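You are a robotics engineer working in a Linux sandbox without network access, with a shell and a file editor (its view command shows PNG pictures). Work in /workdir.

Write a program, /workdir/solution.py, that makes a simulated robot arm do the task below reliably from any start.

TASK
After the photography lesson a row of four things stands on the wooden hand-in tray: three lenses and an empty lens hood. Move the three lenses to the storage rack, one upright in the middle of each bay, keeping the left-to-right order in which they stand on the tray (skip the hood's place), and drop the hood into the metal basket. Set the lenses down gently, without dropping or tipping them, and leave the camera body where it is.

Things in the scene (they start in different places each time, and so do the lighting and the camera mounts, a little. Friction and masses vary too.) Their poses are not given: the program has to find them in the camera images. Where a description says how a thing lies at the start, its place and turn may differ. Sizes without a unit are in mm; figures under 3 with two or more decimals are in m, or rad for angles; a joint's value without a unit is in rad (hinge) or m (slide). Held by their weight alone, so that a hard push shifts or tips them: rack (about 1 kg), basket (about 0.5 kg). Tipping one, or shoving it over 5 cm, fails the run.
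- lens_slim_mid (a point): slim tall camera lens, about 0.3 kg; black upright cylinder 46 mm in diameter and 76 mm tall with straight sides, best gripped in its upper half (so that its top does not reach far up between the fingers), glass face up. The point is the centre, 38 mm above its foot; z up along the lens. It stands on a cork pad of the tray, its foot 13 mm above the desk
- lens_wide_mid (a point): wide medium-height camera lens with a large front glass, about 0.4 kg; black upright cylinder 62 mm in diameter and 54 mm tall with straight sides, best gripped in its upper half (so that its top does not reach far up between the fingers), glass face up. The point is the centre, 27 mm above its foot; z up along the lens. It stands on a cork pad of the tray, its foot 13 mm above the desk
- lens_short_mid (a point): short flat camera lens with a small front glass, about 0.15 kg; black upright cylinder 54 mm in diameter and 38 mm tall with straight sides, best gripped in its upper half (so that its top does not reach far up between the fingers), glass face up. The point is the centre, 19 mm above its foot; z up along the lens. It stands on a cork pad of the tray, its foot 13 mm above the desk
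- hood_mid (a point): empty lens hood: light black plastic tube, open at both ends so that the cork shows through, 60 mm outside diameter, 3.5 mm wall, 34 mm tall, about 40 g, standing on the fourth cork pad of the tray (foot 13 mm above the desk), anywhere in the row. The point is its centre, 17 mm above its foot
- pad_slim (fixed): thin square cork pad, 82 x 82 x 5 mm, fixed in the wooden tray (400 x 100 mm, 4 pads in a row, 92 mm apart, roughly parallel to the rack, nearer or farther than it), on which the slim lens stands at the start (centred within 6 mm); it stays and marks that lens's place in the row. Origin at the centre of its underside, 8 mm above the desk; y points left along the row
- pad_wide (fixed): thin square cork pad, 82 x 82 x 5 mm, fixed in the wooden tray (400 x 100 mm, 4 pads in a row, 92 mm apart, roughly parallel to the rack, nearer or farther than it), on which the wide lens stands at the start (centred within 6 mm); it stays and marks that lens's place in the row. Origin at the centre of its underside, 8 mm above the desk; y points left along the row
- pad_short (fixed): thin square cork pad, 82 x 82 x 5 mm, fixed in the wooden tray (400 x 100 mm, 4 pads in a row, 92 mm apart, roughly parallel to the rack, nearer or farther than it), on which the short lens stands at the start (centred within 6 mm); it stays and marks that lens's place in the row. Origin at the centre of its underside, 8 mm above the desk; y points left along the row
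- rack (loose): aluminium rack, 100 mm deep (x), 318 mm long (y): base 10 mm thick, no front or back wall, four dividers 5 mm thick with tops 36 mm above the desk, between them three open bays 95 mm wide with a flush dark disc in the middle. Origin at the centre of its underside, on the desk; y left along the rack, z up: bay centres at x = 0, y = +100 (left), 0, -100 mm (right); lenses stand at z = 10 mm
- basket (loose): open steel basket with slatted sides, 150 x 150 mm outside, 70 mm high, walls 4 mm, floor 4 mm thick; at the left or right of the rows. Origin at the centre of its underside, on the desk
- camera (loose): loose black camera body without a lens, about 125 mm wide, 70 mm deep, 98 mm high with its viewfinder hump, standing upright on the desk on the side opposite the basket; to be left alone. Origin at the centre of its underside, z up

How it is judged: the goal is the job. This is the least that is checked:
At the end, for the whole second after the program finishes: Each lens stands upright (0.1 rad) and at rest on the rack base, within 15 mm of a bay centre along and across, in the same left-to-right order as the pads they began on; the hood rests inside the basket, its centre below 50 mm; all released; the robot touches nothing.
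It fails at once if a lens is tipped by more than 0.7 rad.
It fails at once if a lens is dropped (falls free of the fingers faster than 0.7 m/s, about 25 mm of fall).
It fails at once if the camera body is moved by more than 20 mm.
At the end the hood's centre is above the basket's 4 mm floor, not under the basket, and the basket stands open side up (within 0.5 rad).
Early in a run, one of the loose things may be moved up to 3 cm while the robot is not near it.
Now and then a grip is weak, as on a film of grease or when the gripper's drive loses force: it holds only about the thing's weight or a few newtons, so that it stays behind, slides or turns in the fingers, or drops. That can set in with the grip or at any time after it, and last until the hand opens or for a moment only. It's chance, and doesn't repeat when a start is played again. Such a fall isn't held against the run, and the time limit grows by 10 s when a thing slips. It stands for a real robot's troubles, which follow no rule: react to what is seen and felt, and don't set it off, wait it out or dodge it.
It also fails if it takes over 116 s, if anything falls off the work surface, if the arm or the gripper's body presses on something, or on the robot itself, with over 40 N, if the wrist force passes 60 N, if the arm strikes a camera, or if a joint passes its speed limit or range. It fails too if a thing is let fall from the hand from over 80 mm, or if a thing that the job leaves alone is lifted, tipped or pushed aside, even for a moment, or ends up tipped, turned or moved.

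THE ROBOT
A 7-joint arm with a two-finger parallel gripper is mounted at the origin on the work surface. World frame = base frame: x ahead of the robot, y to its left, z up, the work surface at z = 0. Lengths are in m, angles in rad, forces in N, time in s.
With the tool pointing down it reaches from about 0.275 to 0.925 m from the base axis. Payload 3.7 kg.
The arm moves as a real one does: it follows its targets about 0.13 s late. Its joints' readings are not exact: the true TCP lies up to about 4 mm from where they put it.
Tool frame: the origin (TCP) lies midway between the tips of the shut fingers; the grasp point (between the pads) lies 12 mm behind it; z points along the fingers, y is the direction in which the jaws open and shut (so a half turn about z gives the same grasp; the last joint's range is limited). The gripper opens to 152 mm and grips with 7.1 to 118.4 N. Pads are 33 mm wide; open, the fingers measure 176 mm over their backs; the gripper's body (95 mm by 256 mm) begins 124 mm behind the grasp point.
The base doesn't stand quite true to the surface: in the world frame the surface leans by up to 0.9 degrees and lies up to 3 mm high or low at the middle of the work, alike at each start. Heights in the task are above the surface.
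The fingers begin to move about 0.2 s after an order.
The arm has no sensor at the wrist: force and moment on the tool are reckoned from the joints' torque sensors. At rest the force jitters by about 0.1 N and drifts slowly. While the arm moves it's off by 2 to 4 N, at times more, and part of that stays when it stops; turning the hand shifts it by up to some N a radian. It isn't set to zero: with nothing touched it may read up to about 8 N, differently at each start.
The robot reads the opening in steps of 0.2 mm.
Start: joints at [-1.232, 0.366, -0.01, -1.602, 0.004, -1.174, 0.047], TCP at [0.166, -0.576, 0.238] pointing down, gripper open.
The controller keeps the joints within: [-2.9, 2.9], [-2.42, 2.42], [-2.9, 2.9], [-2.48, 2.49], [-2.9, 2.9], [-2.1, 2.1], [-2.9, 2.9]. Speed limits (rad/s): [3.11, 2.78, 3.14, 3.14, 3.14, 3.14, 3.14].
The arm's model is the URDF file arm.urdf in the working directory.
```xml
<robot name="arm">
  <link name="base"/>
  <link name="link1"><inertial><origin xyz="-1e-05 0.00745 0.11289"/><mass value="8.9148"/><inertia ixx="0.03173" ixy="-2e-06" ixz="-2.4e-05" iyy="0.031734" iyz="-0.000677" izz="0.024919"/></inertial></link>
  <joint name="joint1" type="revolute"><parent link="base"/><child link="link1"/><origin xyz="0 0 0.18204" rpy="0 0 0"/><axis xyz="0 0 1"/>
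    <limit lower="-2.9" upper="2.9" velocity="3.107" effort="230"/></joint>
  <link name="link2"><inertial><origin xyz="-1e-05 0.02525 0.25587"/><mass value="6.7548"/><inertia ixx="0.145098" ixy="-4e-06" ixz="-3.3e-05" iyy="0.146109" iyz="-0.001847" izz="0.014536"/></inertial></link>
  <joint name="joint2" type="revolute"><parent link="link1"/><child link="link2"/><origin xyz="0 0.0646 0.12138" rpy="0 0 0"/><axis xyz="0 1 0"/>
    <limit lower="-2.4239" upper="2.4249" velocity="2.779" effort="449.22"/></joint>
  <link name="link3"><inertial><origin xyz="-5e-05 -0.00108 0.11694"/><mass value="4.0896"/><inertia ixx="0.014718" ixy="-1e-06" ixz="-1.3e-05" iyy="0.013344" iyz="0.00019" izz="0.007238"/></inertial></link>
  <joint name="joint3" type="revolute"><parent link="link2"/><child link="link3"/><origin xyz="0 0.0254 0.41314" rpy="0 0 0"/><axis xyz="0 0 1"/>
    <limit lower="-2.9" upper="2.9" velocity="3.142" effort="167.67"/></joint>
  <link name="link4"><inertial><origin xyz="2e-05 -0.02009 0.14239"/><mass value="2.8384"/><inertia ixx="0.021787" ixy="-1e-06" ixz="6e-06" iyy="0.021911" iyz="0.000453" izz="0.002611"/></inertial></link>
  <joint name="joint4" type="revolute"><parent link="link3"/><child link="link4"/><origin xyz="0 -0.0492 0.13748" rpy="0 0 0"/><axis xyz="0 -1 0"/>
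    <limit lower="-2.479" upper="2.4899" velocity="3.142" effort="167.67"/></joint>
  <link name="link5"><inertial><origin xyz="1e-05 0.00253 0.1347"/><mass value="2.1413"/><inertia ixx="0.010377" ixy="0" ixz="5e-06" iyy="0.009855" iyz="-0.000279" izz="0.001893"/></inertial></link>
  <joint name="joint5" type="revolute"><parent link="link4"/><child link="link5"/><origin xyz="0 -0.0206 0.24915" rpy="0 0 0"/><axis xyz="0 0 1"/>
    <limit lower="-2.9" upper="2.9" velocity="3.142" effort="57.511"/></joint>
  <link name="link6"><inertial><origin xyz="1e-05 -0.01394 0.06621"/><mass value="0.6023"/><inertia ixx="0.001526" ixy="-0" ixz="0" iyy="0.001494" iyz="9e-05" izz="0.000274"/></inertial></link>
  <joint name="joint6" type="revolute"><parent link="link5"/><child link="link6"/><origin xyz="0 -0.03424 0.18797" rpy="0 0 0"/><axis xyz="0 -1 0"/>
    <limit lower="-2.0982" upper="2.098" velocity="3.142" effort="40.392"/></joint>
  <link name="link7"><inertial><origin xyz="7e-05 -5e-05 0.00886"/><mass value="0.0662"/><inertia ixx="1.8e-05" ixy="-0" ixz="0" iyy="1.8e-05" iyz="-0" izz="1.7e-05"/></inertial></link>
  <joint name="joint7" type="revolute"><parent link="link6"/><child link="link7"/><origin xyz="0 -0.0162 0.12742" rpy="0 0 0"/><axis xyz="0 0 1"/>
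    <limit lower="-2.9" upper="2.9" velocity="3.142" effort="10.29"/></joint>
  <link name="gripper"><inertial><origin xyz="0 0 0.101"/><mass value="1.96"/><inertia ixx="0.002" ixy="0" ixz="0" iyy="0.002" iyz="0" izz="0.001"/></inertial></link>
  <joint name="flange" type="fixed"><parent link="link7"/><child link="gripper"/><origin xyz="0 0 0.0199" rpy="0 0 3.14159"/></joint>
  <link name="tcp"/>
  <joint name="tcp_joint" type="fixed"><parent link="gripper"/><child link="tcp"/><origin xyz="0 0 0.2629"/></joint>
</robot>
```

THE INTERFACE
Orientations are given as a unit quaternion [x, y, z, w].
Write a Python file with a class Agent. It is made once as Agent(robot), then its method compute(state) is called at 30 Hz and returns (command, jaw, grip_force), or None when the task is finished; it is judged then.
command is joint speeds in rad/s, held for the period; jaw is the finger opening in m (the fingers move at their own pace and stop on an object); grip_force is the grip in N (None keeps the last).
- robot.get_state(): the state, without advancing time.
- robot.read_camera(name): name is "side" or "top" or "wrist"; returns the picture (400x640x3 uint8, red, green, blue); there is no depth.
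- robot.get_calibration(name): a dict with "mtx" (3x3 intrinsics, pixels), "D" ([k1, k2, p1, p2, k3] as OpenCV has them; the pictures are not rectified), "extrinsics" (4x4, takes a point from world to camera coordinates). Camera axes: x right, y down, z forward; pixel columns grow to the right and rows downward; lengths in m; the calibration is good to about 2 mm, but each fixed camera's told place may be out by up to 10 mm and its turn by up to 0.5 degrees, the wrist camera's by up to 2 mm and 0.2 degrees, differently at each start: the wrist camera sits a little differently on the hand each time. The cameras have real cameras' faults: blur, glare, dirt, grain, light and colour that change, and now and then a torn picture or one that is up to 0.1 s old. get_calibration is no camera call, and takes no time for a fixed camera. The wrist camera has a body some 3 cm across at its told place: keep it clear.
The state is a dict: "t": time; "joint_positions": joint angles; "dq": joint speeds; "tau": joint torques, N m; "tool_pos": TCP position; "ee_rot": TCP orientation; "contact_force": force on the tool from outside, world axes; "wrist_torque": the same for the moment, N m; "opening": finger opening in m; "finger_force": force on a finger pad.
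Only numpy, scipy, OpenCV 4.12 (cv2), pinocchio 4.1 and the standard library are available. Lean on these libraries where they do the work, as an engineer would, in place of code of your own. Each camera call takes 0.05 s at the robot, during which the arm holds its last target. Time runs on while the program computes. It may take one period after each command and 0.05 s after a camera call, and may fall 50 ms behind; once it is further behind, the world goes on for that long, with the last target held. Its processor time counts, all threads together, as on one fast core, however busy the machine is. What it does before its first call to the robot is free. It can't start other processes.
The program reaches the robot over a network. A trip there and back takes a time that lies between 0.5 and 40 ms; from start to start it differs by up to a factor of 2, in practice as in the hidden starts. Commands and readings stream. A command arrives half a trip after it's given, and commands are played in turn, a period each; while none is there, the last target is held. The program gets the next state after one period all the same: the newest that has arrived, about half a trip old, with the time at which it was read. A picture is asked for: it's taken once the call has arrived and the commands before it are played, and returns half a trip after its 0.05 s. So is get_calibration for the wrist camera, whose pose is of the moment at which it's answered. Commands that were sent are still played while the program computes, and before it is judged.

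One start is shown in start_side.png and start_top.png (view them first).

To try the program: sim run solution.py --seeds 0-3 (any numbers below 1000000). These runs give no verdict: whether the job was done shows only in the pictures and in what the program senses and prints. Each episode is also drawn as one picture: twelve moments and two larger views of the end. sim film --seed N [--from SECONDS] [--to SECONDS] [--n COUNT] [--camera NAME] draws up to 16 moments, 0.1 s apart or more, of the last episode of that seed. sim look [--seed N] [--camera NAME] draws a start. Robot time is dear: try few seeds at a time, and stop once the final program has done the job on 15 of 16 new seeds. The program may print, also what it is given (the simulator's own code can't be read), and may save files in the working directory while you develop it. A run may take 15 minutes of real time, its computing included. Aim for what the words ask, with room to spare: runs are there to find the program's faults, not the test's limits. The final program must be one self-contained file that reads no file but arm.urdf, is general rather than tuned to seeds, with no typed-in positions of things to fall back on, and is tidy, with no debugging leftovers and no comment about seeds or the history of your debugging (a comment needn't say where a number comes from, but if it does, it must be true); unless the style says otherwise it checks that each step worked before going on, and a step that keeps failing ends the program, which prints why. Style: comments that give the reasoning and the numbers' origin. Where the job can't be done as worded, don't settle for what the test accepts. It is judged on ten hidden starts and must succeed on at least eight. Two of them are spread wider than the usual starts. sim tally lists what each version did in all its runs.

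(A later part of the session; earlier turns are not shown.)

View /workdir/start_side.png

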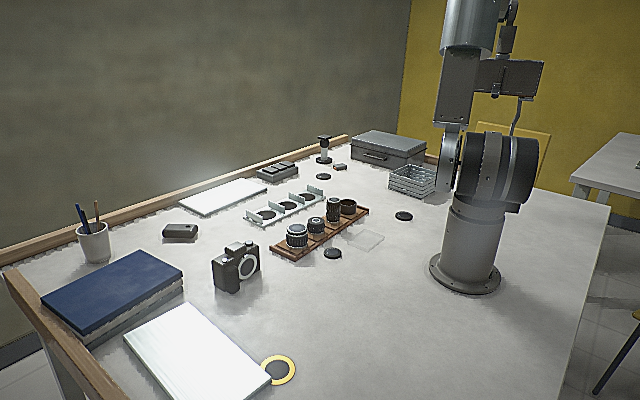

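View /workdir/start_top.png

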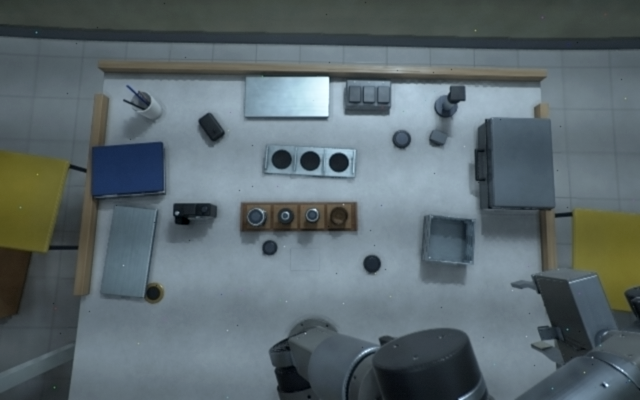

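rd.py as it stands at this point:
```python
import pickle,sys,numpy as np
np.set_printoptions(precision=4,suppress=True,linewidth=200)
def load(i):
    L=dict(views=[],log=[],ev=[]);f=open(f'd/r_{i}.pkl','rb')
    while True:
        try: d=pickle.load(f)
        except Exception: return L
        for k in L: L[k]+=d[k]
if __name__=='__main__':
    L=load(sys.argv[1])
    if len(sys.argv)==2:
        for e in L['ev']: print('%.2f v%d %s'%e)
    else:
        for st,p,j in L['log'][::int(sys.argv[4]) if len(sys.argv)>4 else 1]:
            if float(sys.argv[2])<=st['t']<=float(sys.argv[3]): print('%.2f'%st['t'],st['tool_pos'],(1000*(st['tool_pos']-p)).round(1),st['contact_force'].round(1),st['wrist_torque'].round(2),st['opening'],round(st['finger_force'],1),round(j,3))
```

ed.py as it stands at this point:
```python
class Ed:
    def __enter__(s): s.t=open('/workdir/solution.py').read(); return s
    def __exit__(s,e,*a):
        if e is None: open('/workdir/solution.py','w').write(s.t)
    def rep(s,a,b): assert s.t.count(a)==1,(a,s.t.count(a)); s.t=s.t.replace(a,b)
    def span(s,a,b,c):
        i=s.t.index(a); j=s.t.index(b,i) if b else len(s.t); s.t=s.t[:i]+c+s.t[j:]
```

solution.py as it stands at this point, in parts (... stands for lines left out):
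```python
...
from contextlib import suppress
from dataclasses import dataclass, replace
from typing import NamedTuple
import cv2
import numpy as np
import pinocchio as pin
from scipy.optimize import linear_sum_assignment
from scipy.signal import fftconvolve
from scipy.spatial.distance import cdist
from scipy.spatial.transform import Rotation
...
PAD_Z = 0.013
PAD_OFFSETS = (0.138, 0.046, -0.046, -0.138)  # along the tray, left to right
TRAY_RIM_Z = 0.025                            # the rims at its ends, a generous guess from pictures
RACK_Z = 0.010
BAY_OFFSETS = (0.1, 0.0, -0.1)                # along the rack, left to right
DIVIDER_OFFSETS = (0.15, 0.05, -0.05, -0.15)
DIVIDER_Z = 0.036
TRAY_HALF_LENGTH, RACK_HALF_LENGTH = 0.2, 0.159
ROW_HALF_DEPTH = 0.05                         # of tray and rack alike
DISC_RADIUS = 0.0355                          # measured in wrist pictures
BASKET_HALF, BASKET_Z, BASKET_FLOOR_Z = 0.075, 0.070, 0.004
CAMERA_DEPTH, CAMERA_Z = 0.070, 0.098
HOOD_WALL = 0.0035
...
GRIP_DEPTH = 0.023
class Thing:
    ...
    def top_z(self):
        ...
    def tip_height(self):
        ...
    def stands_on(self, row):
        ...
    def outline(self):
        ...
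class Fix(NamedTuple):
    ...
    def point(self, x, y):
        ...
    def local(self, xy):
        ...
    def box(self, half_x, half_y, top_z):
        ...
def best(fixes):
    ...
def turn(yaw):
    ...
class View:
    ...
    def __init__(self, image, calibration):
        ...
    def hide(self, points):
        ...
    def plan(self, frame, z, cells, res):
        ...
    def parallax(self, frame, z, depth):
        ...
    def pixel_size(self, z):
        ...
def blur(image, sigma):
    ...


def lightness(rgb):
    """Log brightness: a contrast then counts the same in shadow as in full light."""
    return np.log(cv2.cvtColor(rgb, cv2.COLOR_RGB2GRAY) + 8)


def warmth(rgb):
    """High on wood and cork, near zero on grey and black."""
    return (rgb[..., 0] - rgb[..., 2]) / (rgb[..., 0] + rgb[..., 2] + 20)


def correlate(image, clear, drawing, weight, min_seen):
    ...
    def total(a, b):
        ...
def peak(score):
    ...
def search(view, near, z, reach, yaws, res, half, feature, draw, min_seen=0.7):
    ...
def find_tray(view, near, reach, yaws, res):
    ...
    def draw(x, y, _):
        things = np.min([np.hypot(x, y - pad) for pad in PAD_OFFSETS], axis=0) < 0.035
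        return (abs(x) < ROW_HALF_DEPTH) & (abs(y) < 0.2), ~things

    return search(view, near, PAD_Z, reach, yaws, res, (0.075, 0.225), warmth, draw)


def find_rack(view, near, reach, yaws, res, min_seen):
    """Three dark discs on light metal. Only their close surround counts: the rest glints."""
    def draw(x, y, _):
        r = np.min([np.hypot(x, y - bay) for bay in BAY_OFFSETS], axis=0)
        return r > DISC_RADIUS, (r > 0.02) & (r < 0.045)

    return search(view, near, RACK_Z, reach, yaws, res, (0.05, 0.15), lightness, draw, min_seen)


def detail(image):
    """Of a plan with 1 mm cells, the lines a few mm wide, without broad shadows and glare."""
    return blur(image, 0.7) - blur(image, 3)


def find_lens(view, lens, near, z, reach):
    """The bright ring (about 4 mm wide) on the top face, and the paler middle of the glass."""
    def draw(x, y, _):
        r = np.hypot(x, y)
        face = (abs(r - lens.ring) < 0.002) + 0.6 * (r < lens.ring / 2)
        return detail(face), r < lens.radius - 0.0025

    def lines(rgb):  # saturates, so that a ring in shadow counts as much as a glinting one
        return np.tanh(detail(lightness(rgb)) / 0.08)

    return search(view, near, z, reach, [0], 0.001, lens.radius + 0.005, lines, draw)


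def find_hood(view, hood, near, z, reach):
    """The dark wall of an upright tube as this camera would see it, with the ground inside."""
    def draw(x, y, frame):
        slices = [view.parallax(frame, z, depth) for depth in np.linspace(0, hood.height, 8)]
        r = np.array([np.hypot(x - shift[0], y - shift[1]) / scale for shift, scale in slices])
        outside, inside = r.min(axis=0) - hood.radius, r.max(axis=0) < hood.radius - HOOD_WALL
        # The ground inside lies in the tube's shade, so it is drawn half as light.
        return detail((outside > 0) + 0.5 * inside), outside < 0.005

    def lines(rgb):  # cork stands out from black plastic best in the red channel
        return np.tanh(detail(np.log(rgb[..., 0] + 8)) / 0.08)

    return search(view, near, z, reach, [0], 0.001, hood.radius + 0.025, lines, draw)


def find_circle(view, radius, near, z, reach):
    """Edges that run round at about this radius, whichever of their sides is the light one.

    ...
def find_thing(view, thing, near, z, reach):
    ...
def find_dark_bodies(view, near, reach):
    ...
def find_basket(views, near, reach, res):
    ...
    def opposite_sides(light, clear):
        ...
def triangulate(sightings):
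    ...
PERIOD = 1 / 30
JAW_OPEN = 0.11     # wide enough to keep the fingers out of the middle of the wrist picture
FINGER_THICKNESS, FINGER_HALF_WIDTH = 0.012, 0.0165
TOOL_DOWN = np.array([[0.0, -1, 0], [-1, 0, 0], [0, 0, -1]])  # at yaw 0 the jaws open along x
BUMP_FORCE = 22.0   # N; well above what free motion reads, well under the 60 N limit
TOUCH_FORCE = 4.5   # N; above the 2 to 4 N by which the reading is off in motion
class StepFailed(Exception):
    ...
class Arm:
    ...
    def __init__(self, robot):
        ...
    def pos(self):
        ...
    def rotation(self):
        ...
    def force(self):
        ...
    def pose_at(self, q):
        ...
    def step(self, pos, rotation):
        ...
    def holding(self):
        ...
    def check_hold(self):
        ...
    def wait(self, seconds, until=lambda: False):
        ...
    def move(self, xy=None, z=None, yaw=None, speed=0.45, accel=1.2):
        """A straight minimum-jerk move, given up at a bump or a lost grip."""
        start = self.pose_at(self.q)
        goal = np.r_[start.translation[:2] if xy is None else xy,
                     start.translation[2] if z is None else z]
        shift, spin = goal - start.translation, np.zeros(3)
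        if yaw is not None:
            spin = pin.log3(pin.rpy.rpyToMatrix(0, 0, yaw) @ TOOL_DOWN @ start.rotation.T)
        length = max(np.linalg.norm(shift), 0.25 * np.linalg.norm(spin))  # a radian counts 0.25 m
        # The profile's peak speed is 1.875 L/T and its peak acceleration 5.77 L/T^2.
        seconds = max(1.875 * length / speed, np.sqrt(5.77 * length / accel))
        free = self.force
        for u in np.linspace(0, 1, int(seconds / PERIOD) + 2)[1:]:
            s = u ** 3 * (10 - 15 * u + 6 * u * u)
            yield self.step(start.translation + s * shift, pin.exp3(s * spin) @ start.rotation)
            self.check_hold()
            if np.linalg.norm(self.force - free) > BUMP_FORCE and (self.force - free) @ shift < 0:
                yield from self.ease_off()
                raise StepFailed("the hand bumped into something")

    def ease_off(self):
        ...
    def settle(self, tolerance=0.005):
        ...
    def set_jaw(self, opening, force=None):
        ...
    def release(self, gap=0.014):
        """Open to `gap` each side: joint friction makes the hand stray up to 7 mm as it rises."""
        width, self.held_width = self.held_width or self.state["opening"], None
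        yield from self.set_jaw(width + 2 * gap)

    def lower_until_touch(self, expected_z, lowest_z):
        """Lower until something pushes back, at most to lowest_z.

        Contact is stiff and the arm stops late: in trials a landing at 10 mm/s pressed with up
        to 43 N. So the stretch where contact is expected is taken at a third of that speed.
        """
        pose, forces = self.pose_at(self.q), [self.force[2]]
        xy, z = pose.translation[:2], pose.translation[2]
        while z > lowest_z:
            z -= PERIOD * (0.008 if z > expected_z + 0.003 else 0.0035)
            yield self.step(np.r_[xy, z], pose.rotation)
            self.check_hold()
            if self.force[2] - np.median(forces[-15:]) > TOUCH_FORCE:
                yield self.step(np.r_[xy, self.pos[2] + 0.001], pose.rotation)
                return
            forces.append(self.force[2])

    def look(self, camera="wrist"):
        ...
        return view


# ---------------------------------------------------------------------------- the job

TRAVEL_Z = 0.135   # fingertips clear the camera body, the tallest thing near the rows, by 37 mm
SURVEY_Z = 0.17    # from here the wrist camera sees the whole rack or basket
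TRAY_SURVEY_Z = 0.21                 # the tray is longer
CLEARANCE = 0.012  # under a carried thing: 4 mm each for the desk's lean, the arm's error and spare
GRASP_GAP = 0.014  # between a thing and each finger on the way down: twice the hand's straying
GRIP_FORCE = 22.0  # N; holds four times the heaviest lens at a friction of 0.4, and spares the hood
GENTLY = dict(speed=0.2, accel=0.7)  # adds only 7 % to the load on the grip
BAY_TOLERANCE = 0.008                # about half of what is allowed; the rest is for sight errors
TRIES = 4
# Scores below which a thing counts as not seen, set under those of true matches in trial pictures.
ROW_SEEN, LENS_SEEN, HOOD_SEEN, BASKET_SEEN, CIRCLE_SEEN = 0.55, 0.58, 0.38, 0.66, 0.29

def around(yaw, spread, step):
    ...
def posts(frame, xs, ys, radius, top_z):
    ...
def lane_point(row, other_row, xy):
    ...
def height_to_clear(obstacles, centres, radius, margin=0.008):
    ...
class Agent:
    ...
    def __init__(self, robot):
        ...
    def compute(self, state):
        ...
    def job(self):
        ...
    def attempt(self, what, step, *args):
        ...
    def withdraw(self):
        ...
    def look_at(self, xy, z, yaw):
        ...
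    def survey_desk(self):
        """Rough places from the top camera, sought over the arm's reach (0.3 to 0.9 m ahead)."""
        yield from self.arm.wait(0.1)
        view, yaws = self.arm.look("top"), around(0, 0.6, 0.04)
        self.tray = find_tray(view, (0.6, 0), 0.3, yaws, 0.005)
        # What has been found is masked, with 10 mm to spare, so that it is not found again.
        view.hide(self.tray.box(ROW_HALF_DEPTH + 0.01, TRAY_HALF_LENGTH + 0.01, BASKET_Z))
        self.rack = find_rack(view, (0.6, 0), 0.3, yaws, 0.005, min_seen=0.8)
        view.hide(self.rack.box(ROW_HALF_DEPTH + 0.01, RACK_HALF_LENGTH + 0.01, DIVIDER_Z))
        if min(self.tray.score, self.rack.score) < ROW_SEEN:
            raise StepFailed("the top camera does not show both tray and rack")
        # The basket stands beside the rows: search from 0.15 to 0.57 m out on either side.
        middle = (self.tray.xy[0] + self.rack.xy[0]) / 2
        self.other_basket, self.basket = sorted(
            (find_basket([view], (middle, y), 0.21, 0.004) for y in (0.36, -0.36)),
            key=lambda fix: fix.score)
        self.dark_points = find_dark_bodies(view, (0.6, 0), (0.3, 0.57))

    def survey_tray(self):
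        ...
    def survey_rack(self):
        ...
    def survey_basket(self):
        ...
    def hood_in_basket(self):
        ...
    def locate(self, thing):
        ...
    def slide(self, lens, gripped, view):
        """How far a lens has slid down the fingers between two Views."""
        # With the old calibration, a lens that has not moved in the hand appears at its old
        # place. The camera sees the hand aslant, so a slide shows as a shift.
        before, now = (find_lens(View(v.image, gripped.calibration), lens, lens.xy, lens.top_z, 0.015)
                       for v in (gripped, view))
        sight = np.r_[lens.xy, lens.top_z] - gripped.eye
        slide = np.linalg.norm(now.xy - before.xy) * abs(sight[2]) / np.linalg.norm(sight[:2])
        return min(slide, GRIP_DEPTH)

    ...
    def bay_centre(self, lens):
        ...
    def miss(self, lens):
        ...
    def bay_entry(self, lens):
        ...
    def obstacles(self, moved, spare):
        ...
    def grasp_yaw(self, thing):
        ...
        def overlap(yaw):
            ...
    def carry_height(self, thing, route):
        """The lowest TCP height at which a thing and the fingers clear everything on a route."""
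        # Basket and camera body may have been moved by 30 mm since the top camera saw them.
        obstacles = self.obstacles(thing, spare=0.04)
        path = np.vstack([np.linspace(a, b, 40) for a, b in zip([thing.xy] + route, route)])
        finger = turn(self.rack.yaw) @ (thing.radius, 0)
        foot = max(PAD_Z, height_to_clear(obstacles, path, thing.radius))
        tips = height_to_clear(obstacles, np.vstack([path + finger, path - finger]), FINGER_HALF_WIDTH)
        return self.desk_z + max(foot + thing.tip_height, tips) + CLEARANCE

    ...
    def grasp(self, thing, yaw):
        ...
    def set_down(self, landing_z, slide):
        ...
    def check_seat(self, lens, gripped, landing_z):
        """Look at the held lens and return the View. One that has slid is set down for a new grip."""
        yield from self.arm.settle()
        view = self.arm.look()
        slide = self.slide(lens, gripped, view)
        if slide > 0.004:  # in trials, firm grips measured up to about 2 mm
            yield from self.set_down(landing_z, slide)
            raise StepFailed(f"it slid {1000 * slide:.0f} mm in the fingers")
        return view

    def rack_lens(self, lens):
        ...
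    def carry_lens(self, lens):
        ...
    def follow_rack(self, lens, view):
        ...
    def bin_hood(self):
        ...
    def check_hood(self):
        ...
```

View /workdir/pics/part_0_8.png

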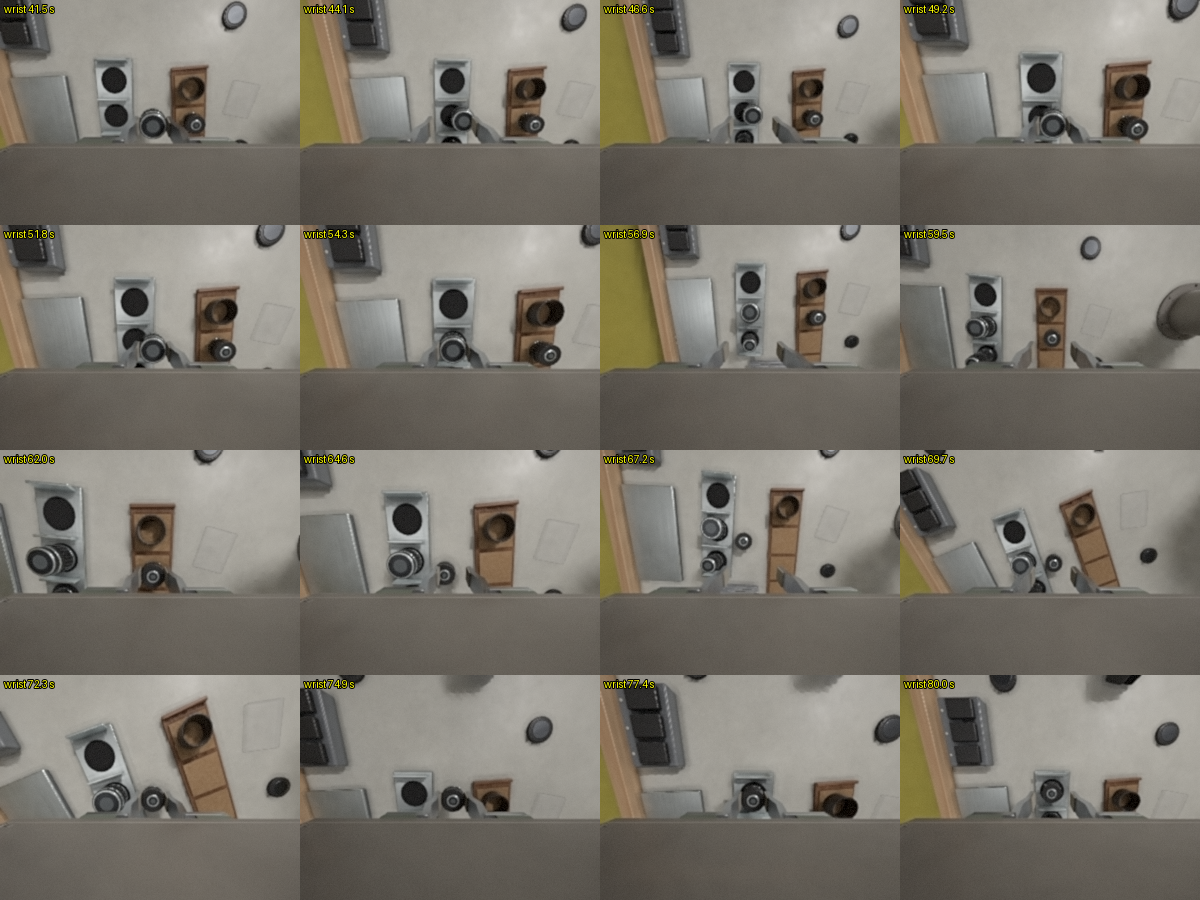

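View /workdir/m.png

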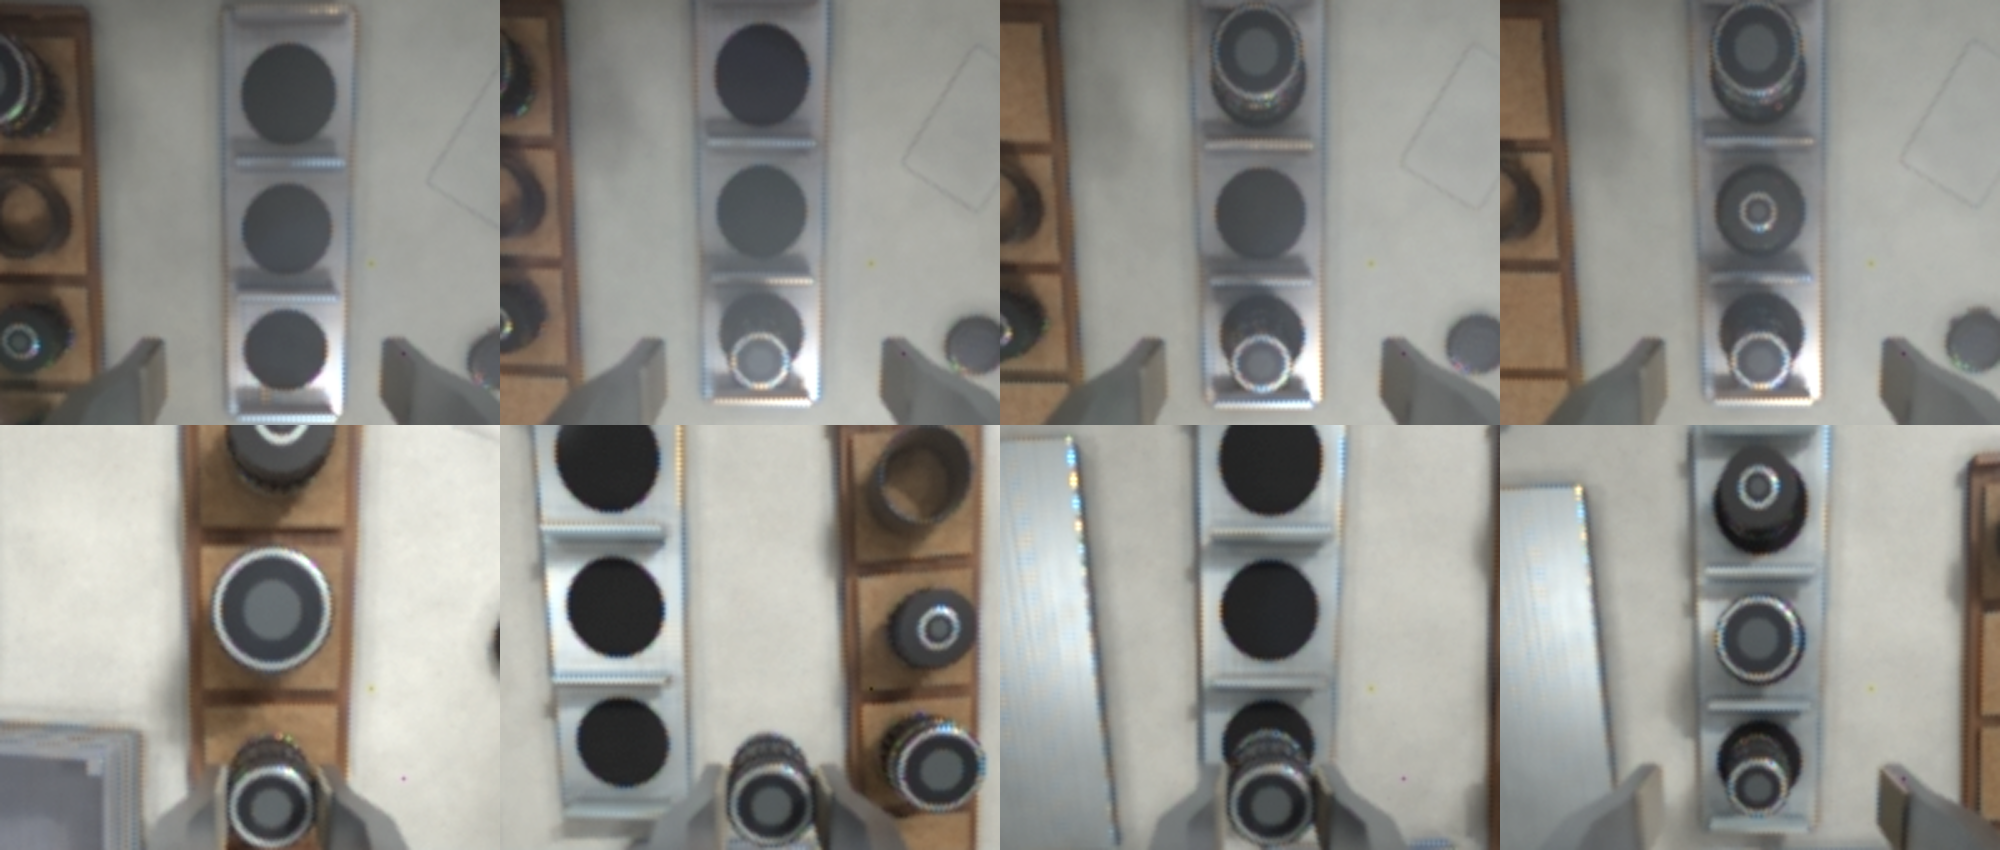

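```bash
cd /workdir; cat > v6.py <<'E'
from solution import *
from rd import *
import re,glob,solution
def fr2(view, near, reach, yaws, res, min_seen):
    def draw(x, y, _):
        r = np.min([np.hypot(x, y - bay) for bay in BAY_OFFSETS], axis=0)
        return detail(r > DISC_RADIUS), abs(r-DISC_RADIUS)<0.008
    return search(view, near, RACK_Z, reach, yaws, res, (0.05, 0.15), lambda rgb:np.tanh(detail(lightness(rgb))/.08), draw, min_seen)
TH={'slim lens':Thing('slim',.023,.076,.0186),'wide lens':Thing('wide',.031,.054,.0268),'short lens':Thing('short',.027,.038,.0115)}
for f in sorted(glob.glob('d/r_*')):
    L=load(f[4:11]);pl={};o=[]
    for t,vi,e in L['ev']:
        m=re.match(r'find_lens (.*?) \[(.*)\] 0 (.*)',e)
        st=L['views'][vi][4]
        if m and .16<st['tool_pos'][2]<.18 and st['finger_force']<1: pl[m[1]]=np.array(m[2].split(),float)
        m=re.match(r'find_rack  \[(.*)\] (.*) (.*)',e)
        if m and vi:
            _,im,cal,cl,st=L['views'][vi];v=View(im,cal);v.clear=np.float32(cl);xy=np.array(m[1].split(),float)
            for k in pl: v.hide(replace(TH[k],xy=pl[k],foot_z=.012).outline())
            held=st['finger_force']>1
            r=fr2(v,xy,.04,[float(m[2])],.0015,.15 if held else .25);o.append(f"{'L' if held else 'S'}{m[3]}>{r.score:.2f}/{1000*np.linalg.norm(r.xy-xy):.0f}")
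    print(f[4:11],*o)
cal=L['views'][0][2];Y=around(0,.6,.04)
for f in sorted(glob.glob('tops/*')):
    v=View(cv2.imread(f)[:,:,::-1],cal);a=find_rack(v,(.6,0),.3,Y,.005,.8);b=fr2(v,(.6,0),.3,Y,.005,.8);v.hide(a.box(.05,.16,.03));print(f"{a.score:.2f}>{b.score:.2f}/{1000*np.linalg.norm(a.xy-b.xy):.0f}({fr2(v,(.6,0),.3,Y,.005,.8).score:.2f})",end=' ')
E
python3 v6.py
```

```text
0145552 S0.93>0.93/1 L0.78>0.92/1 S0.9>0.92/1 L0.64>0.88/1 S0.91>0.87/1 L0.9>0.95/1 S0.83>0.90/1
0597149 S0.92>0.94/0 L0.94>0.94/0 S0.91>0.92/0 L0.92>0.91/1 S0.87>0.89/1 L0.91>0.90/1 S0.83>0.88/1
0690973 S0.9>0.92/0 L0.94>0.92/0 S0.85>0.91/0 L0.86>0.90/0 S0.91>0.86/0 L0.96>0.93/0 S0.82>0.83/0
0731979 S0.82>0.91/1 L0.74>0.86/1 S0.75>0.86/0 L0.94>0.93/0 S0.75>0.81/1 L0.72>0.83/1 S0.61>0.79/1
1193866 S0.85>0.92/1 L0.88>0.89/1 S0.77>0.88/1 L0.94>0.85/0 S0.84>0.84/1 L0.83>0.85/1 S0.75>0.79/1
1484074 S0.97>0.93/0 L0.95>0.90/1 S0.96>0.93/0 L0.94>0.90/1 S0.95>0.91/1 L0.94>0.89/1 S0.93>0.88/1
1912839 S0.89>0.90/0 L0.85>0.90/0 S0.92>0.91/1 L0.91>0.92/0 S0.88>0.84/1 L0.92>0.92/1 S0.81>0.80/1
1916798 S0.85>0.91/0 L0.97>0.93/0 S0.84>0.90/1 L0.84>0.89/1 S0.78>0.86/1 L0.76>0.82/2 S0.82>0.80/1
2262543 S0.97>0.94/0 L0.96>0.94/0 S0.94>0.93/1 L0.96>0.91/0 S0.95>0.89/1 L0.91>0.93/1 S0.89>0.92/2
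2617305 S0.9>0.94/0 L0.89>0.90/0 S0.92>0.93/1 L0.93>0.93/0 S0.87>0.89/1 L0.88>0.88/1 S0.75>0.85/1
3716547 S0.9>0.93/1 L0.92>0.94/1 S0.85>0.93/0 L0.87>0.93/1 S0.74>0.89/1 L0.77>0.86/1 S0.68>0.82/1
4158276 S0.9>0.91/0 L0.88>0.88/0 S0.89>0.90/0 L0.83>0.89/0 S0.91>0.87/0 L0.93>0.89/0 S0.84>0.84/2
4581135 S0.85>0.90/1 L0.85>0.86/2 S0.82>0.91/1 L0.77>0.85/1 S0.91>0.86/1 L0.69>0.80/1 S0.9>0.83/1
5274395 S0.95>0.91/1 L0.94>0.90/0 S0.94>0.90/1 L0.95>0.90/0 L0.96>0.90/1 S0.92>0.86/1 L0.97>0.94/0 S0.91>0.83/1
0.93>0.89/0(0.50) 0.76>0.86/1(0.55) 0.91>0.87/0(0.54) 0.86>0.83/0(0.53) 0.92>0.88/0(0.58) 0.88>0.78/0(0.56) 0.92>0.86/0(0.54) 0.91>0.85/0(0.50) 0.86>0.85/0(0.56) 0.88>0.79/0(0.52) 0.90>0.85/0(0.53) 0.89>0.89/1(0.53) 0.85>0.87/0(0.47) 0.88>0.86/1(0.57) 0.90>0.84/0(0.49) 0.87>0.80/0(0.59) 0.91>0.84/0(0.64) 0.90>0.84/1(0.53) 0.89>0.79/0(0.57) 0.86>0.79/0(0.53) 0.91>0.86/0(0.53) 0.92>0.88/0(0.56) 0.82>0.80/1(0.62) 0.92>0.87/0(0.56) 0.87>0.77/0(0.53) 0.93>0.89/0(0.50) 0.89>0.89/1(0.59) 0.87>0.82/0(0.54) 0.74>0.74/1(0.62) 0.73>0.80/1(0.53) 0.90>0.83/0(0.50) 0.92>0.88/0(0.58) 0.90>0.84/1(0.58) 0.95>0.91/0(0.56) 0.90>0.85/0(0.57) 0.92>0.85/0(0.53)
```

```bash
cd /workdir; cat > v7.py <<'E'
from solution import *
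from rd import *
import glob
def mk(lo,sat):
  def fr2(view, near, reach, yaws, res, min_seen):
    def draw(x, y, _):
        r = np.min([np.hypot(x, y - bay) for bay in BAY_OFFSETS], axis=0)
        return detail(r > DISC_RADIUS), (r>lo)&(r<.0435)
    return search(view, near, RACK_Z, reach, yaws, res, (0.05, 0.15), lambda rgb:np.tanh(detail(lightness(rgb))/sat), draw, min_seen)
  return fr2
cal=load('5274395')['views'][0][2];Y=around(0,.6,.04)
for n,fn,res in(('plain',find_rack,.005),('bp3',mk(.0275,.08),.003),('bp2.5',mk(.0275,.08),.0025)):
  o=[]
  for f in sorted(glob.glob('tops/*')):
    v=View(cv2.imread(f)[:,:,::-1],cal);T=find_tray(v,(.6,0),.3,Y,.005);v.hide(T.box(.06,.21,.07));a=fn(v,(.6,0),.3,Y,res,.8);v.hide(a.box(.05,.16,.03));o.append((a.score,fn(v,(.6,0),.3,Y,res,.8).score))
  o=np.array(o);print(n,o.min(0),o.max(0),(o[:,0]-o[:,1]).min())
E
python3 v7.py
```

```text
plain [0.7296 0.3526] [0.9497 0.596 ] 0.2902134656906128
bp3 [0.8157 0.4734] [0.9372 0.6282] 0.2340131402015686
bp2.5 [0.8267 0.4474] [0.9346 0.6146] 0.2530973553657532
```

```bash
cd /workdir; python3 - <<'E'
from ed import Ed
with Ed() as e:
    e.span("def find_rack","def find_lens",'''def find_rack(view, near, reach, yaws, res, min_seen):
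    """Three dark discs on light metal. Only their edges count: the rest of the metal glints."""
    def draw(x, y, _):
        r = np.min([np.hypot(x, y - bay) for bay in BAY_OFFSETS], axis=0)
        return detail(r > DISC_RADIUS), abs(r - DISC_RADIUS) < 0.008

    return search(view, near, RACK_Z, reach, yaws, res, (0.05, 0.15), lines, draw, min_seen)


''')
    e.rep('''    def lines(rgb):  # saturates, so that a ring in shadow counts as much as a glinting one
        return np.tanh(detail(lightness(rgb)) / 0.08)

''','')
    e.rep('''    def lines(rgb):  # cork stands out from black plastic best in the red channel
        return np.tanh(detail(np.log(rgb[..., 0] + 8)) / 0.08)
''','''    def red_lines(rgb):  # cork stands out from black plastic best in the red channel
        return lines(np.dstack(3 * [rgb[..., 0]]))
''')
    e.rep("hood.radius + 0.025, lines","hood.radius + 0.025, red_lines")
    e.rep("def warmth",'''def detail(image):
    """What is a few cells wide, without the grain below that or the shadows and glare above."""
    return blur(image, 0.7) - blur(image, 3)


def lines(rgb):
    """Detail that saturates at 8 % contrast, so that a line in shadow counts as much as a glint."""
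    return np.tanh(detail(lightness(rgb)) / 0.08)


def warmth''')
    e.rep("yaws, 0.005, min_seen=0.8)","yaws, 0.003, min_seen=0.8)")
    e.rep("        length = max(np.linalg.norm(shift), 0.25 * np.linalg.norm(spin))  # a radian counts 0.25 m\n",
          "        # A radian counts as 0.28 m, which keeps the last joint well under its speed limit.\n        length = np.linalg.norm(np.r_[shift, 0.28 * spin])\n")
    e.rep("in trials, firm grips measured up to about 2 mm","changing light alone gave readings of about 2 mm in trials")
    e.rep("TRAY_HALF_LENGTH + 0.01, BASKET_Z))","TRAY_HALF_LENGTH + 0.01,\n                                np.median([lens.top_z for lens in self.lenses])))")
    e.rep('''Contact is stiff and the arm stops late: in trials a landing at 10 mm/s pressed with up
        to 43 N. So the stretch where contact is expected is taken at a third of that speed.''','''Contact is stiff and the arm stops late: a landing at 10 mm/s was measured to press with
        up to 43 N. So the stretch where contact is expected is taken at a third of that speed.''')
    e.rep("TRAY_SURVEY_Z = 0.21                 # the","TRAY_SURVEY_Z = 0.21  # the")
    e.rep("GRIP_FORCE = 22.0  # N; holds four times the heaviest lens at a friction of 0.4, and spares the hood","GRIP_FORCE = 22.0  # N; at a friction of 0.4 it holds four times the heaviest lens")
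    e.rep("CLEARANCE = 0.012  # under a carried thing: 4 mm each for the desk's lean, the arm's error and spare","CLEARANCE = 0.012  # under a carried thing: 4 mm each for desk lean, arm error and unseen slide")
    e.rep('''        before, now = (find_lens(View(v.image, gripped.calibration), lens, lens.xy, lens.top_z, 0.015)
                       for v in (gripped, view))''','''        before, now = (find_lens(View(image, gripped.calibration), lens, lens.xy, lens.top_z, 0.015)
                       for image in (gripped.image, view.image))''')
    e.rep('''        tips = height_to_clear(obstacles, np.vstack([path + finger, path - finger]), FINGER_HALF_WIDTH)''','''        tips = height_to_clear(obstacles, np.r_[path + finger, path - finger], FINGER_HALF_WIDTH)''')
E
awk 'length>100{print FILENAME": "FNR}' solution.py; sed -n 1,430p solution.py
```

```text
solution.py: 723
solution.py: 776
"""Move three lenses from the hand-in tray to the rack, and the lens hood to the basket.

Seeing: a picture is resampled onto a level plane at the height of the feature sought, where
the feature has its true size, and is correlated with a drawing of it. The top camera gives
rough places; the wrist camera, which shares the arm's own errors, gives the exact ones.

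Moving: the jaws open across the rows, where neither neighbours nor dividers are in the way.
Lenses travel low, by the lane between tray and rack, and are set down by feel.

Lengths are in m. Sizes come from the task description unless a comment says otherwise.
"""
from contextlib import suppress
from dataclasses import dataclass, replace
from typing import NamedTuple

import cv2
import numpy as np
import pinocchio as pin
from scipy.optimize import linear_sum_assignment
from scipy.signal import fftconvolve
from scipy.spatial.distance import cdist
from scipy.spatial.transform import Rotation

cv2.setNumThreads(1)  # All threads' time is charged, so more of them gain nothing.

# The scene.
PAD_Z = 0.013
PAD_OFFSETS = (0.138, 0.046, -0.046, -0.138)  # along the tray, left to right
TRAY_RIM_Z = 0.025                            # the rims at its ends, a generous guess from pictures
RACK_Z = 0.010
BAY_OFFSETS = (0.1, 0.0, -0.1)                # along the rack, left to right
DIVIDER_OFFSETS = (0.15, 0.05, -0.05, -0.15)
DIVIDER_Z = 0.036
TRAY_HALF_LENGTH, RACK_HALF_LENGTH = 0.2, 0.159
ROW_HALF_DEPTH = 0.05                         # of tray and rack alike
DISC_RADIUS = 0.0355                          # measured in wrist pictures
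BASKET_HALF, BASKET_Z, BASKET_FLOOR_Z = 0.075, 0.070, 0.004
CAMERA_DEPTH, CAMERA_Z = 0.070, 0.098
HOOD_WALL = 0.0035

# The fingertips reach this far below a thing's top. The grasp point is 12 mm behind them, and
# so in the upper half even of the short lens.
GRIP_DEPTH = 0.023


@dataclass(eq=False)
class Thing:
    """A lens or the hood: its shape, and what is known of its place."""
    name: str
    radius: float
    height: float
    ring: float = 0.0        # radius of the bright ring round a lens's glass; the hood has none
    xy: np.ndarray = None
    foot_z: float = PAD_Z
    bay: int = None

    @property
    def top_z(self):
        return self.foot_z + self.height

    @property
    def tip_height(self):
        """Of the gripping fingertips above its foot."""
        return self.height - GRIP_DEPTH

    def stands_on(self, row):
        """Whether it is well within the tray or rack with this pose."""
        return self.xy is not None and np.all(abs(row.local(self.xy)) < (0.04, 0.18))

    def outline(self):
        """Points round its top and its foot, with 2 mm to spare for blur."""
        return np.array([[*self.xy + turn(angle) @ (self.radius + 0.002, 0), z]
                         for angle in np.linspace(0, 2 * np.pi, 24)
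                         for z in (self.foot_z, self.top_z)])


class Fix(NamedTuple):
    """A pose on the desk, and how well the picture agreed with it (1 at best)."""
    xy: np.ndarray
    yaw: float
    score: float = 0.0

    def point(self, x, y):
        return self.xy + turn(self.yaw) @ (x, y)

    def local(self, xy):
        return (xy - self.xy) @ turn(self.yaw)

    def box(self, half_x, half_y, top_z):
        """Corners of a box that stands on the desk at this pose."""
        return np.array([[*self.point(x, y), z] for x in (-half_x, half_x)
                         for y in (-half_y, half_y) for z in (0, top_z)])


def best(fixes):
    return max(fixes, key=lambda fix: fix.score)


def turn(yaw):
    return np.array([[np.cos(yaw), -np.sin(yaw)], [np.sin(yaw), np.cos(yaw)]])


# ---------------------------------------------------------------------------- seeing

class View:
    """One picture with its calibration and a mask of the pixels that show the scene."""

    def __init__(self, image, calibration):
        self.image = image.astype(np.float32)
        self.calibration = calibration
        self.mtx, self.dist = np.asarray(calibration["mtx"]), np.asarray(calibration["D"])
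        self.extrinsics = np.asarray(calibration["extrinsics"])
        self.eye = np.linalg.inv(self.extrinsics)[:3, 3]
        self.clear = np.ones(image.shape[:2], np.float32)

    def hide(self, points):
        """Mask out the convex body with these corners."""
        local = points @ self.extrinsics[:3, :3].T + self.extrinsics[:3, 3]
        pixels, _ = cv2.projectPoints(local, np.zeros(3), np.zeros(3), self.mtx, self.dist)
        cv2.fillConvexPoly(self.clear, cv2.convexHull(np.round(pixels).astype(np.int32)), 0)

    def plan(self, frame, z, cells, res):
        """Picture and mask on the plane z, `cells` each way of `frame`; x runs along columns."""
        to_world = np.zeros((4, 3))
        to_world[:2, :2] = res * turn(frame.yaw)
        to_world[:, 2] = *frame.point(*(-res * cells)), z, 1
        maps = cv2.initUndistortRectifyMap(
            self.mtx, self.dist, np.linalg.inv(self.extrinsics[:3] @ to_world), np.eye(3),
            tuple(2 * cells + 1), cv2.CV_32FC1)
        return (cv2.remap(self.image, *maps, cv2.INTER_LINEAR, borderMode=cv2.BORDER_REPLICATE),
                cv2.remap(self.clear, *maps, cv2.INTER_NEAREST))

    def parallax(self, frame, z, depth):
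        """Shift and scale, on the plane z, of an outline that lies `depth` below `frame`."""
        scale = (self.eye[2] - z) / (self.eye[2] - z + depth)
        return (1 - scale) * frame.local(self.eye[:2]), scale

    def pixel_size(self, z):
        return (self.eye[2] - z) / self.mtx[0, 0]


def blur(image, sigma):
    return cv2.GaussianBlur(np.float32(image), (0, 0), sigma)


def lightness(rgb):
    """Log brightness: a contrast then counts the same in shadow as in full light."""
    return np.log(cv2.cvtColor(rgb, cv2.COLOR_RGB2GRAY) + 8)


def detail(image):
    """What is a few cells wide, without the grain below that or the shadows and glare above."""
    return blur(image, 0.7) - blur(image, 3)


def lines(rgb):
    """Detail that saturates at 8 % contrast, so that a line in shadow counts as much as a glint."""
    return np.tanh(detail(lightness(rgb)) / 0.08)


def warmth(rgb):
    """High on wood and cork, near zero on grey and black."""
    return (rgb[..., 0] - rgb[..., 2]) / (rgb[..., 0] + rgb[..., 2] + 20)


def correlate(image, clear, drawing, weight, min_seen):
    """Normalised correlation with both sides masked (OpenCV masks the template only)."""
    def total(a, b):
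        return cv2.matchTemplate(a * clear, b * weight, cv2.TM_CCORR)

    image = image - image.mean()
    n = np.maximum(total(1, 1), 1)
    mean_i, mean_d = total(image, 1) / n, total(1, drawing) / n
    var_i = total(image ** 2, 1) / n - mean_i ** 2
    var_d = total(1, drawing ** 2) / n - mean_d ** 2
    score = (total(image, drawing) / n - mean_i * mean_d) / np.sqrt(np.abs(var_i * var_d) + 1e-6)
    return np.where(n >= min_seen * weight.sum(), score, 0)


def peak(score):
    """The best score and its place (column, row), refined by a parabola through its neighbours."""
    _, top, _, (col, row) = cv2.minMaxLoc(score)
    place = np.array([col, row], float)
    for axis, (line, i) in enumerate(((score[row], col), (score[:, col], row))):
        if 0 < i < len(line) - 1:
            place[axis] += (line[i + 1] - line[i - 1]) / (
                2 * (2 * top - line[i + 1] - line[i - 1]) + 1e-9)
    return top, place


def search(view, near, z, reach, yaws, res, half, feature, draw, min_seen=0.7):
    """Best Fix within `reach` of `near` for a drawing of half-size `half` on the plane z.

    draw(x, y, frame) gives the expected `feature` and the area in which it counts.
    """
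    size = np.ceil(np.broadcast_to(half, 2) / res).astype(int)
    span = np.ceil(np.broadcast_to(reach, 2) / res).astype(int)
    x, y = np.meshgrid(*(res * np.arange(-n, n + 1) for n in size))
    fixes = []
    for yaw in yaws:
        frame = Fix(np.asarray(near), yaw)
        image, clear = view.plan(frame, z, size + span, res)
        drawing, weight = draw(x, y, frame)
        drawing = blur(drawing, 0.9 * view.pixel_size(z) / res)  # the cameras blur about a pixel
        score, place = peak(correlate(feature(image), clear, drawing, np.float32(weight), min_seen))
        fixes.append(Fix(frame.point(*(res * (place - span))), yaw, score))
    return best(fixes)


def find_tray(view, near, reach, yaws, res):
    """A warm 400 x 100 mm strip on the grey desk, with four dull things on it."""
    def draw(x, y, _):
        things = np.min([np.hypot(x, y - pad) for pad in PAD_OFFSETS], axis=0) < 0.035
        return (abs(x) < ROW_HALF_DEPTH) & (abs(y) < 0.2), ~things

    return search(view, near, PAD_Z, reach, yaws, res, (0.075, 0.225), warmth, draw)


def find_rack(view, near, reach, yaws, res, min_seen):
    """Three dark discs on light metal. Only their edges count: the rest of the metal glints."""
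    def draw(x, y, _):
        r = np.min([np.hypot(x, y - bay) for bay in BAY_OFFSETS], axis=0)
        return detail(r > DISC_RADIUS), abs(r - DISC_RADIUS) < 0.008

    return search(view, near, RACK_Z, reach, yaws, res, (0.05, 0.15), lines, draw, min_seen)


def find_lens(view, lens, near, z, reach):
    """The bright ring (about 4 mm wide) on the top face, and the paler middle of the glass."""
    def draw(x, y, _):
        r = np.hypot(x, y)
        face = (abs(r - lens.ring) < 0.002) + 0.6 * (r < lens.ring / 2)
        return detail(face), r < lens.radius - 0.0025

    return search(view, near, z, reach, [0], 0.001, lens.radius + 0.005, lines, draw)


def find_hood(view, hood, near, z, reach):
    """The dark wall of an upright tube as this camera would see it, with the ground inside."""
    def draw(x, y, frame):
        slices = [view.parallax(frame, z, depth) for depth in np.linspace(0, hood.height, 8)]
        r = np.array([np.hypot(x - shift[0], y - shift[1]) / scale for shift, scale in slices])
        outside, inside = r.min(axis=0) - hood.radius, r.max(axis=0) < hood.radius - HOOD_WALL
        # The ground inside lies in the tube's shade, so it is drawn half as light.
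        return detail((outside > 0) + 0.5 * inside), outside < 0.005

    def red_lines(rgb):  # cork stands out from black plastic best in the red channel
        return lines(np.dstack(3 * [rgb[..., 0]]))

    return search(view, near, z, reach, [0], 0.001, hood.radius + 0.025, red_lines, draw)


def find_circle(view, radius, near, z, reach):
    """Edges that run round at about this radius, whichever of their sides is the light one.

    This finds the hood in the basket, whose shaded floor is no lighter than the hood's rim.
    """
    res = 0.001
    size, span = round(radius / res) + 2, round(reach / res)
    image, clear = view.plan(Fix(near, 0), z, np.full(2, size + span), res)
    light = blur(lightness(image), 1)
    slope = cv2.Sobel(light, -1, 1, 0) + 1j * cv2.Sobel(light, -1, 0, 1)
    strength = clear * np.tanh(abs(slope) / 0.05)  # about 1 on any edge, less on mere grain
    y, x = np.mgrid[-size:size + 1, -size:size + 1]
    band = abs(res * np.hypot(x, y) - radius + 0.002) < 0.004
    # The mean of cos(2a), cos(4a), ... peaks sharply where the angle a between slope and radius
    # is 0 or a half turn, and each of its terms is a convolution.
    terms = [fftconvolve(strength * np.exp(1j * n * np.angle(slope)),
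                         band * np.exp(-1j * n * np.arctan2(y, x)), "valid") for n in (2, 4, 6, 8)]
    score, place = peak(np.mean(terms, axis=0).real / band.sum())
    return Fix(near + res * (place - span), 0, score)


def find_thing(view, thing, near, z, reach):
    """Where the middle of the thing's top appears on the plane z."""
    return (find_lens if thing.ring else find_hood)(view, thing, near, z, reach)


def find_dark_bodies(view, near, reach):
    """Points spread over every big dark thing, the camera body among them."""
    res, frame = 0.005, Fix(np.asarray(near), 0)
    cells = np.round(np.divide(reach, res)).astype(int)
    image, clear = view.plan(frame, CAMERA_Z / 2, cells, res)
    light = lightness(image)
    # Closing over 125 mm, the camera body's width, leaves the desk with its broad shadows.
    desk = cv2.morphologyEx(light, cv2.MORPH_CLOSE, np.ones((25, 25)))
    dark = np.uint8(desk - light > 0.3) & np.uint8(clear)
    # Opening over 25 mm removes mere edges and thin shadows.
    dark = cv2.morphologyEx(dark, cv2.MORPH_OPEN, np.ones((5, 5)))
    _, labels, stats, _ = cv2.connectedComponentsWithStats(dark)
    extent = res * stats[:, [cv2.CC_STAT_WIDTH, cv2.CC_STAT_HEIGHT]].max(axis=1)
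    big = (labels > 0) & (extent[labels] > CAMERA_DEPTH)
    return frame.xy + res * (np.argwhere(big.T) - cells)


def find_basket(views, near, reach, res):
    """The basket's rim: four straight edges, each of which must show.

    Steel can be as grey as the desk, so only edges count. Those of the rim coincide in all
    views, while those of shadows and lower slats do not.
    """
    half, span = round((BASKET_HALF - 0.001) / res), round(reach / res)
    cells = np.full(2, half + span)

    def opposite_sides(light, clear):
        """Edge strength along the two sides that cross the x axis, for each place of the centre."""
        slope = cv2.blur(cv2.Sobel(light, -1, 1, 0), (1, 9))
        edge = np.tanh(abs(slope) / 0.4) * clear  # saturates, lest black things' outlines dominate
        side = cv2.blur(edge, (1, 2 * half - 1))[half:-half]
        return side[:, :-2 * half] * side[:, 2 * half:]

    fixes = []
    for yaw in np.arange(-np.pi / 4, np.pi / 4, 0.05):
        frame, product = Fix(np.asarray(near), yaw), 1.0
        for view in views:
            image, clear = view.plan(frame, BASKET_Z, cells, res)
            light = lightness(image)
            product = product * opposite_sides(light, clear) * opposite_sides(light.T, clear.T).T
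        score, place = peak(abs(product) ** (0.25 / len(views)))
        fixes.append(Fix(frame.point(*(res * (place - span))), yaw, score))
    return best(fixes)


def triangulate(sightings):
    """The point nearest to all lines of sight, each given as (eye, a point on the line)."""
    rays = [(point - eye) / np.linalg.norm(point - eye) for eye, point in sightings]
    across = [np.eye(3) - np.outer(ray, ray) for ray in rays]
    return np.linalg.solve(sum(across), sum(a @ eye for a, (eye, _) in zip(across, sightings)))


# ---------------------------------------------------------------------------- moving

PERIOD = 1 / 30
JAW_OPEN = 0.11     # wide enough to keep the fingers out of the middle of the wrist picture
FINGER_THICKNESS, FINGER_HALF_WIDTH = 0.012, 0.0165
TOOL_DOWN = np.array([[0.0, -1, 0], [-1, 0, 0], [0, 0, -1]])  # at yaw 0 the jaws open along x
BUMP_FORCE = 22.0   # N; well above what free motion reads, well under the 60 N limit
TOUCH_FORCE = 4.5   # N; above the 2 to 4 N by which the reading is off in motion


class StepFailed(Exception):
    """A step did not work; the text says what was seen or felt."""


class Arm:
    """Motions of the downward hand. Each is a generator of joint speeds, one per period."""

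    def __init__(self, robot):
        self.model = pin.buildModelFromUrdf("arm.urdf")
        self.data = self.model.createData()
        self.tcp = self.model.getFrameId("tcp")
        self.robot = robot
        self.state = robot.get_state()
        self.q = np.array(self.state["joint_positions"], float)  # the target, which leads the arm
        self.jaw, self.grip_force = JAW_OPEN, None
        self.held_width = None
        eye = np.linalg.inv(robot.get_calibration("wrist")["extrinsics"])[:3, 3]
        self.eye_offset = (TOOL_DOWN @ self.rotation.T @ (eye - self.pos))[:2]

    @property
    def pos(self):
        return np.array(self.state["tool_pos"])

    @property
    def rotation(self):
        return Rotation.from_quat(self.state["ee_rot"]).as_matrix()

    @property
    def force(self):
        return np.array(self.state["contact_force"])

    def pose_at(self, q):
        pin.framesForwardKinematics(self.model, self.data, q)
        return self.data.oMf[self.tcp].copy()

    def step(self, pos, rotation):
        """Joint speeds that bring the target to this pose in one period."""
        q = self.q.copy()
        for _ in range(3):
            pose = self.pose_at(q)
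            error = np.r_[pos - pose.translation, pin.log3(rotation @ pose.rotation.T)]
            jac = pin.computeFrameJacobian(self.model, self.data, q, self.tcp,
                                           pin.LOCAL_WORLD_ALIGNED)
            jac[:, 2] = 0  # the spare joint stays put, which keeps the elbow up
            q += jac.T @ np.linalg.solve(jac @ jac.T + 1e-5 * np.eye(6), error)
        q = np.clip(q, self.model.lowerPositionLimit + 0.05, self.model.upperPositionLimit - 0.05)
        speeds = (q - self.q) / PERIOD
        speeds /= max(1, np.max(abs(speeds) / (0.7 * self.model.velocityLimit)))
        self.q = self.q + speeds * PERIOD
        return speeds

    @property
    def holding(self):
        """The fingers keep pressing, so they close further as soon as a thing is gone."""
        return self.held_width is not None and self.state["opening"] > self.held_width - 0.004

    def check_hold(self):
        if self.held_width is not None and not self.holding:
            raise StepFailed("it slipped out of the fingers")

    def wait(self, seconds, until=lambda: False):
        for _ in range(round(seconds / PERIOD)):
            yield np.zeros(7)
            if until():
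                break

    def move(self, xy=None, z=None, yaw=None, speed=0.45, accel=1.2):
        """A straight minimum-jerk move, given up at a bump or a lost grip."""
        start = self.pose_at(self.q)
        goal = np.r_[start.translation[:2] if xy is None else xy,
                     start.translation[2] if z is None else z]
        shift, spin = goal - start.translation, np.zeros(3)
        if yaw is not None:
            spin = pin.log3(pin.rpy.rpyToMatrix(0, 0, yaw) @ TOOL_DOWN @ start.rotation.T)
        # A radian counts as 0.28 m, which keeps the last joint well under its speed limit.
        length = np.linalg.norm(np.r_[shift, 0.28 * spin])
        # The profile's peak speed is 1.875 L/T and its peak acceleration 5.77 L/T^2.
        seconds = max(1.875 * length / speed, np.sqrt(5.77 * length / accel))
        free = self.force
        for u in np.linspace(0, 1, int(seconds / PERIOD) + 2)[1:]:
            s = u ** 3 * (10 - 15 * u + 6 * u * u)
            yield self.step(start.translation + s * shift, pin.exp3(s * spin) @ start.rotation)
            self.check_hold()
            if np.linalg.norm(self.force - free) > BUMP_FORCE and (self.force - free) @ shift < 0:
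                yield from self.ease_off()
                raise StepFailed("the hand bumped into something")

    def ease_off(self):
        """Pull the target back to where the arm is, so that it presses no further."""
        pos, rotation = self.pos, self.pose_at(self.q).rotation
```

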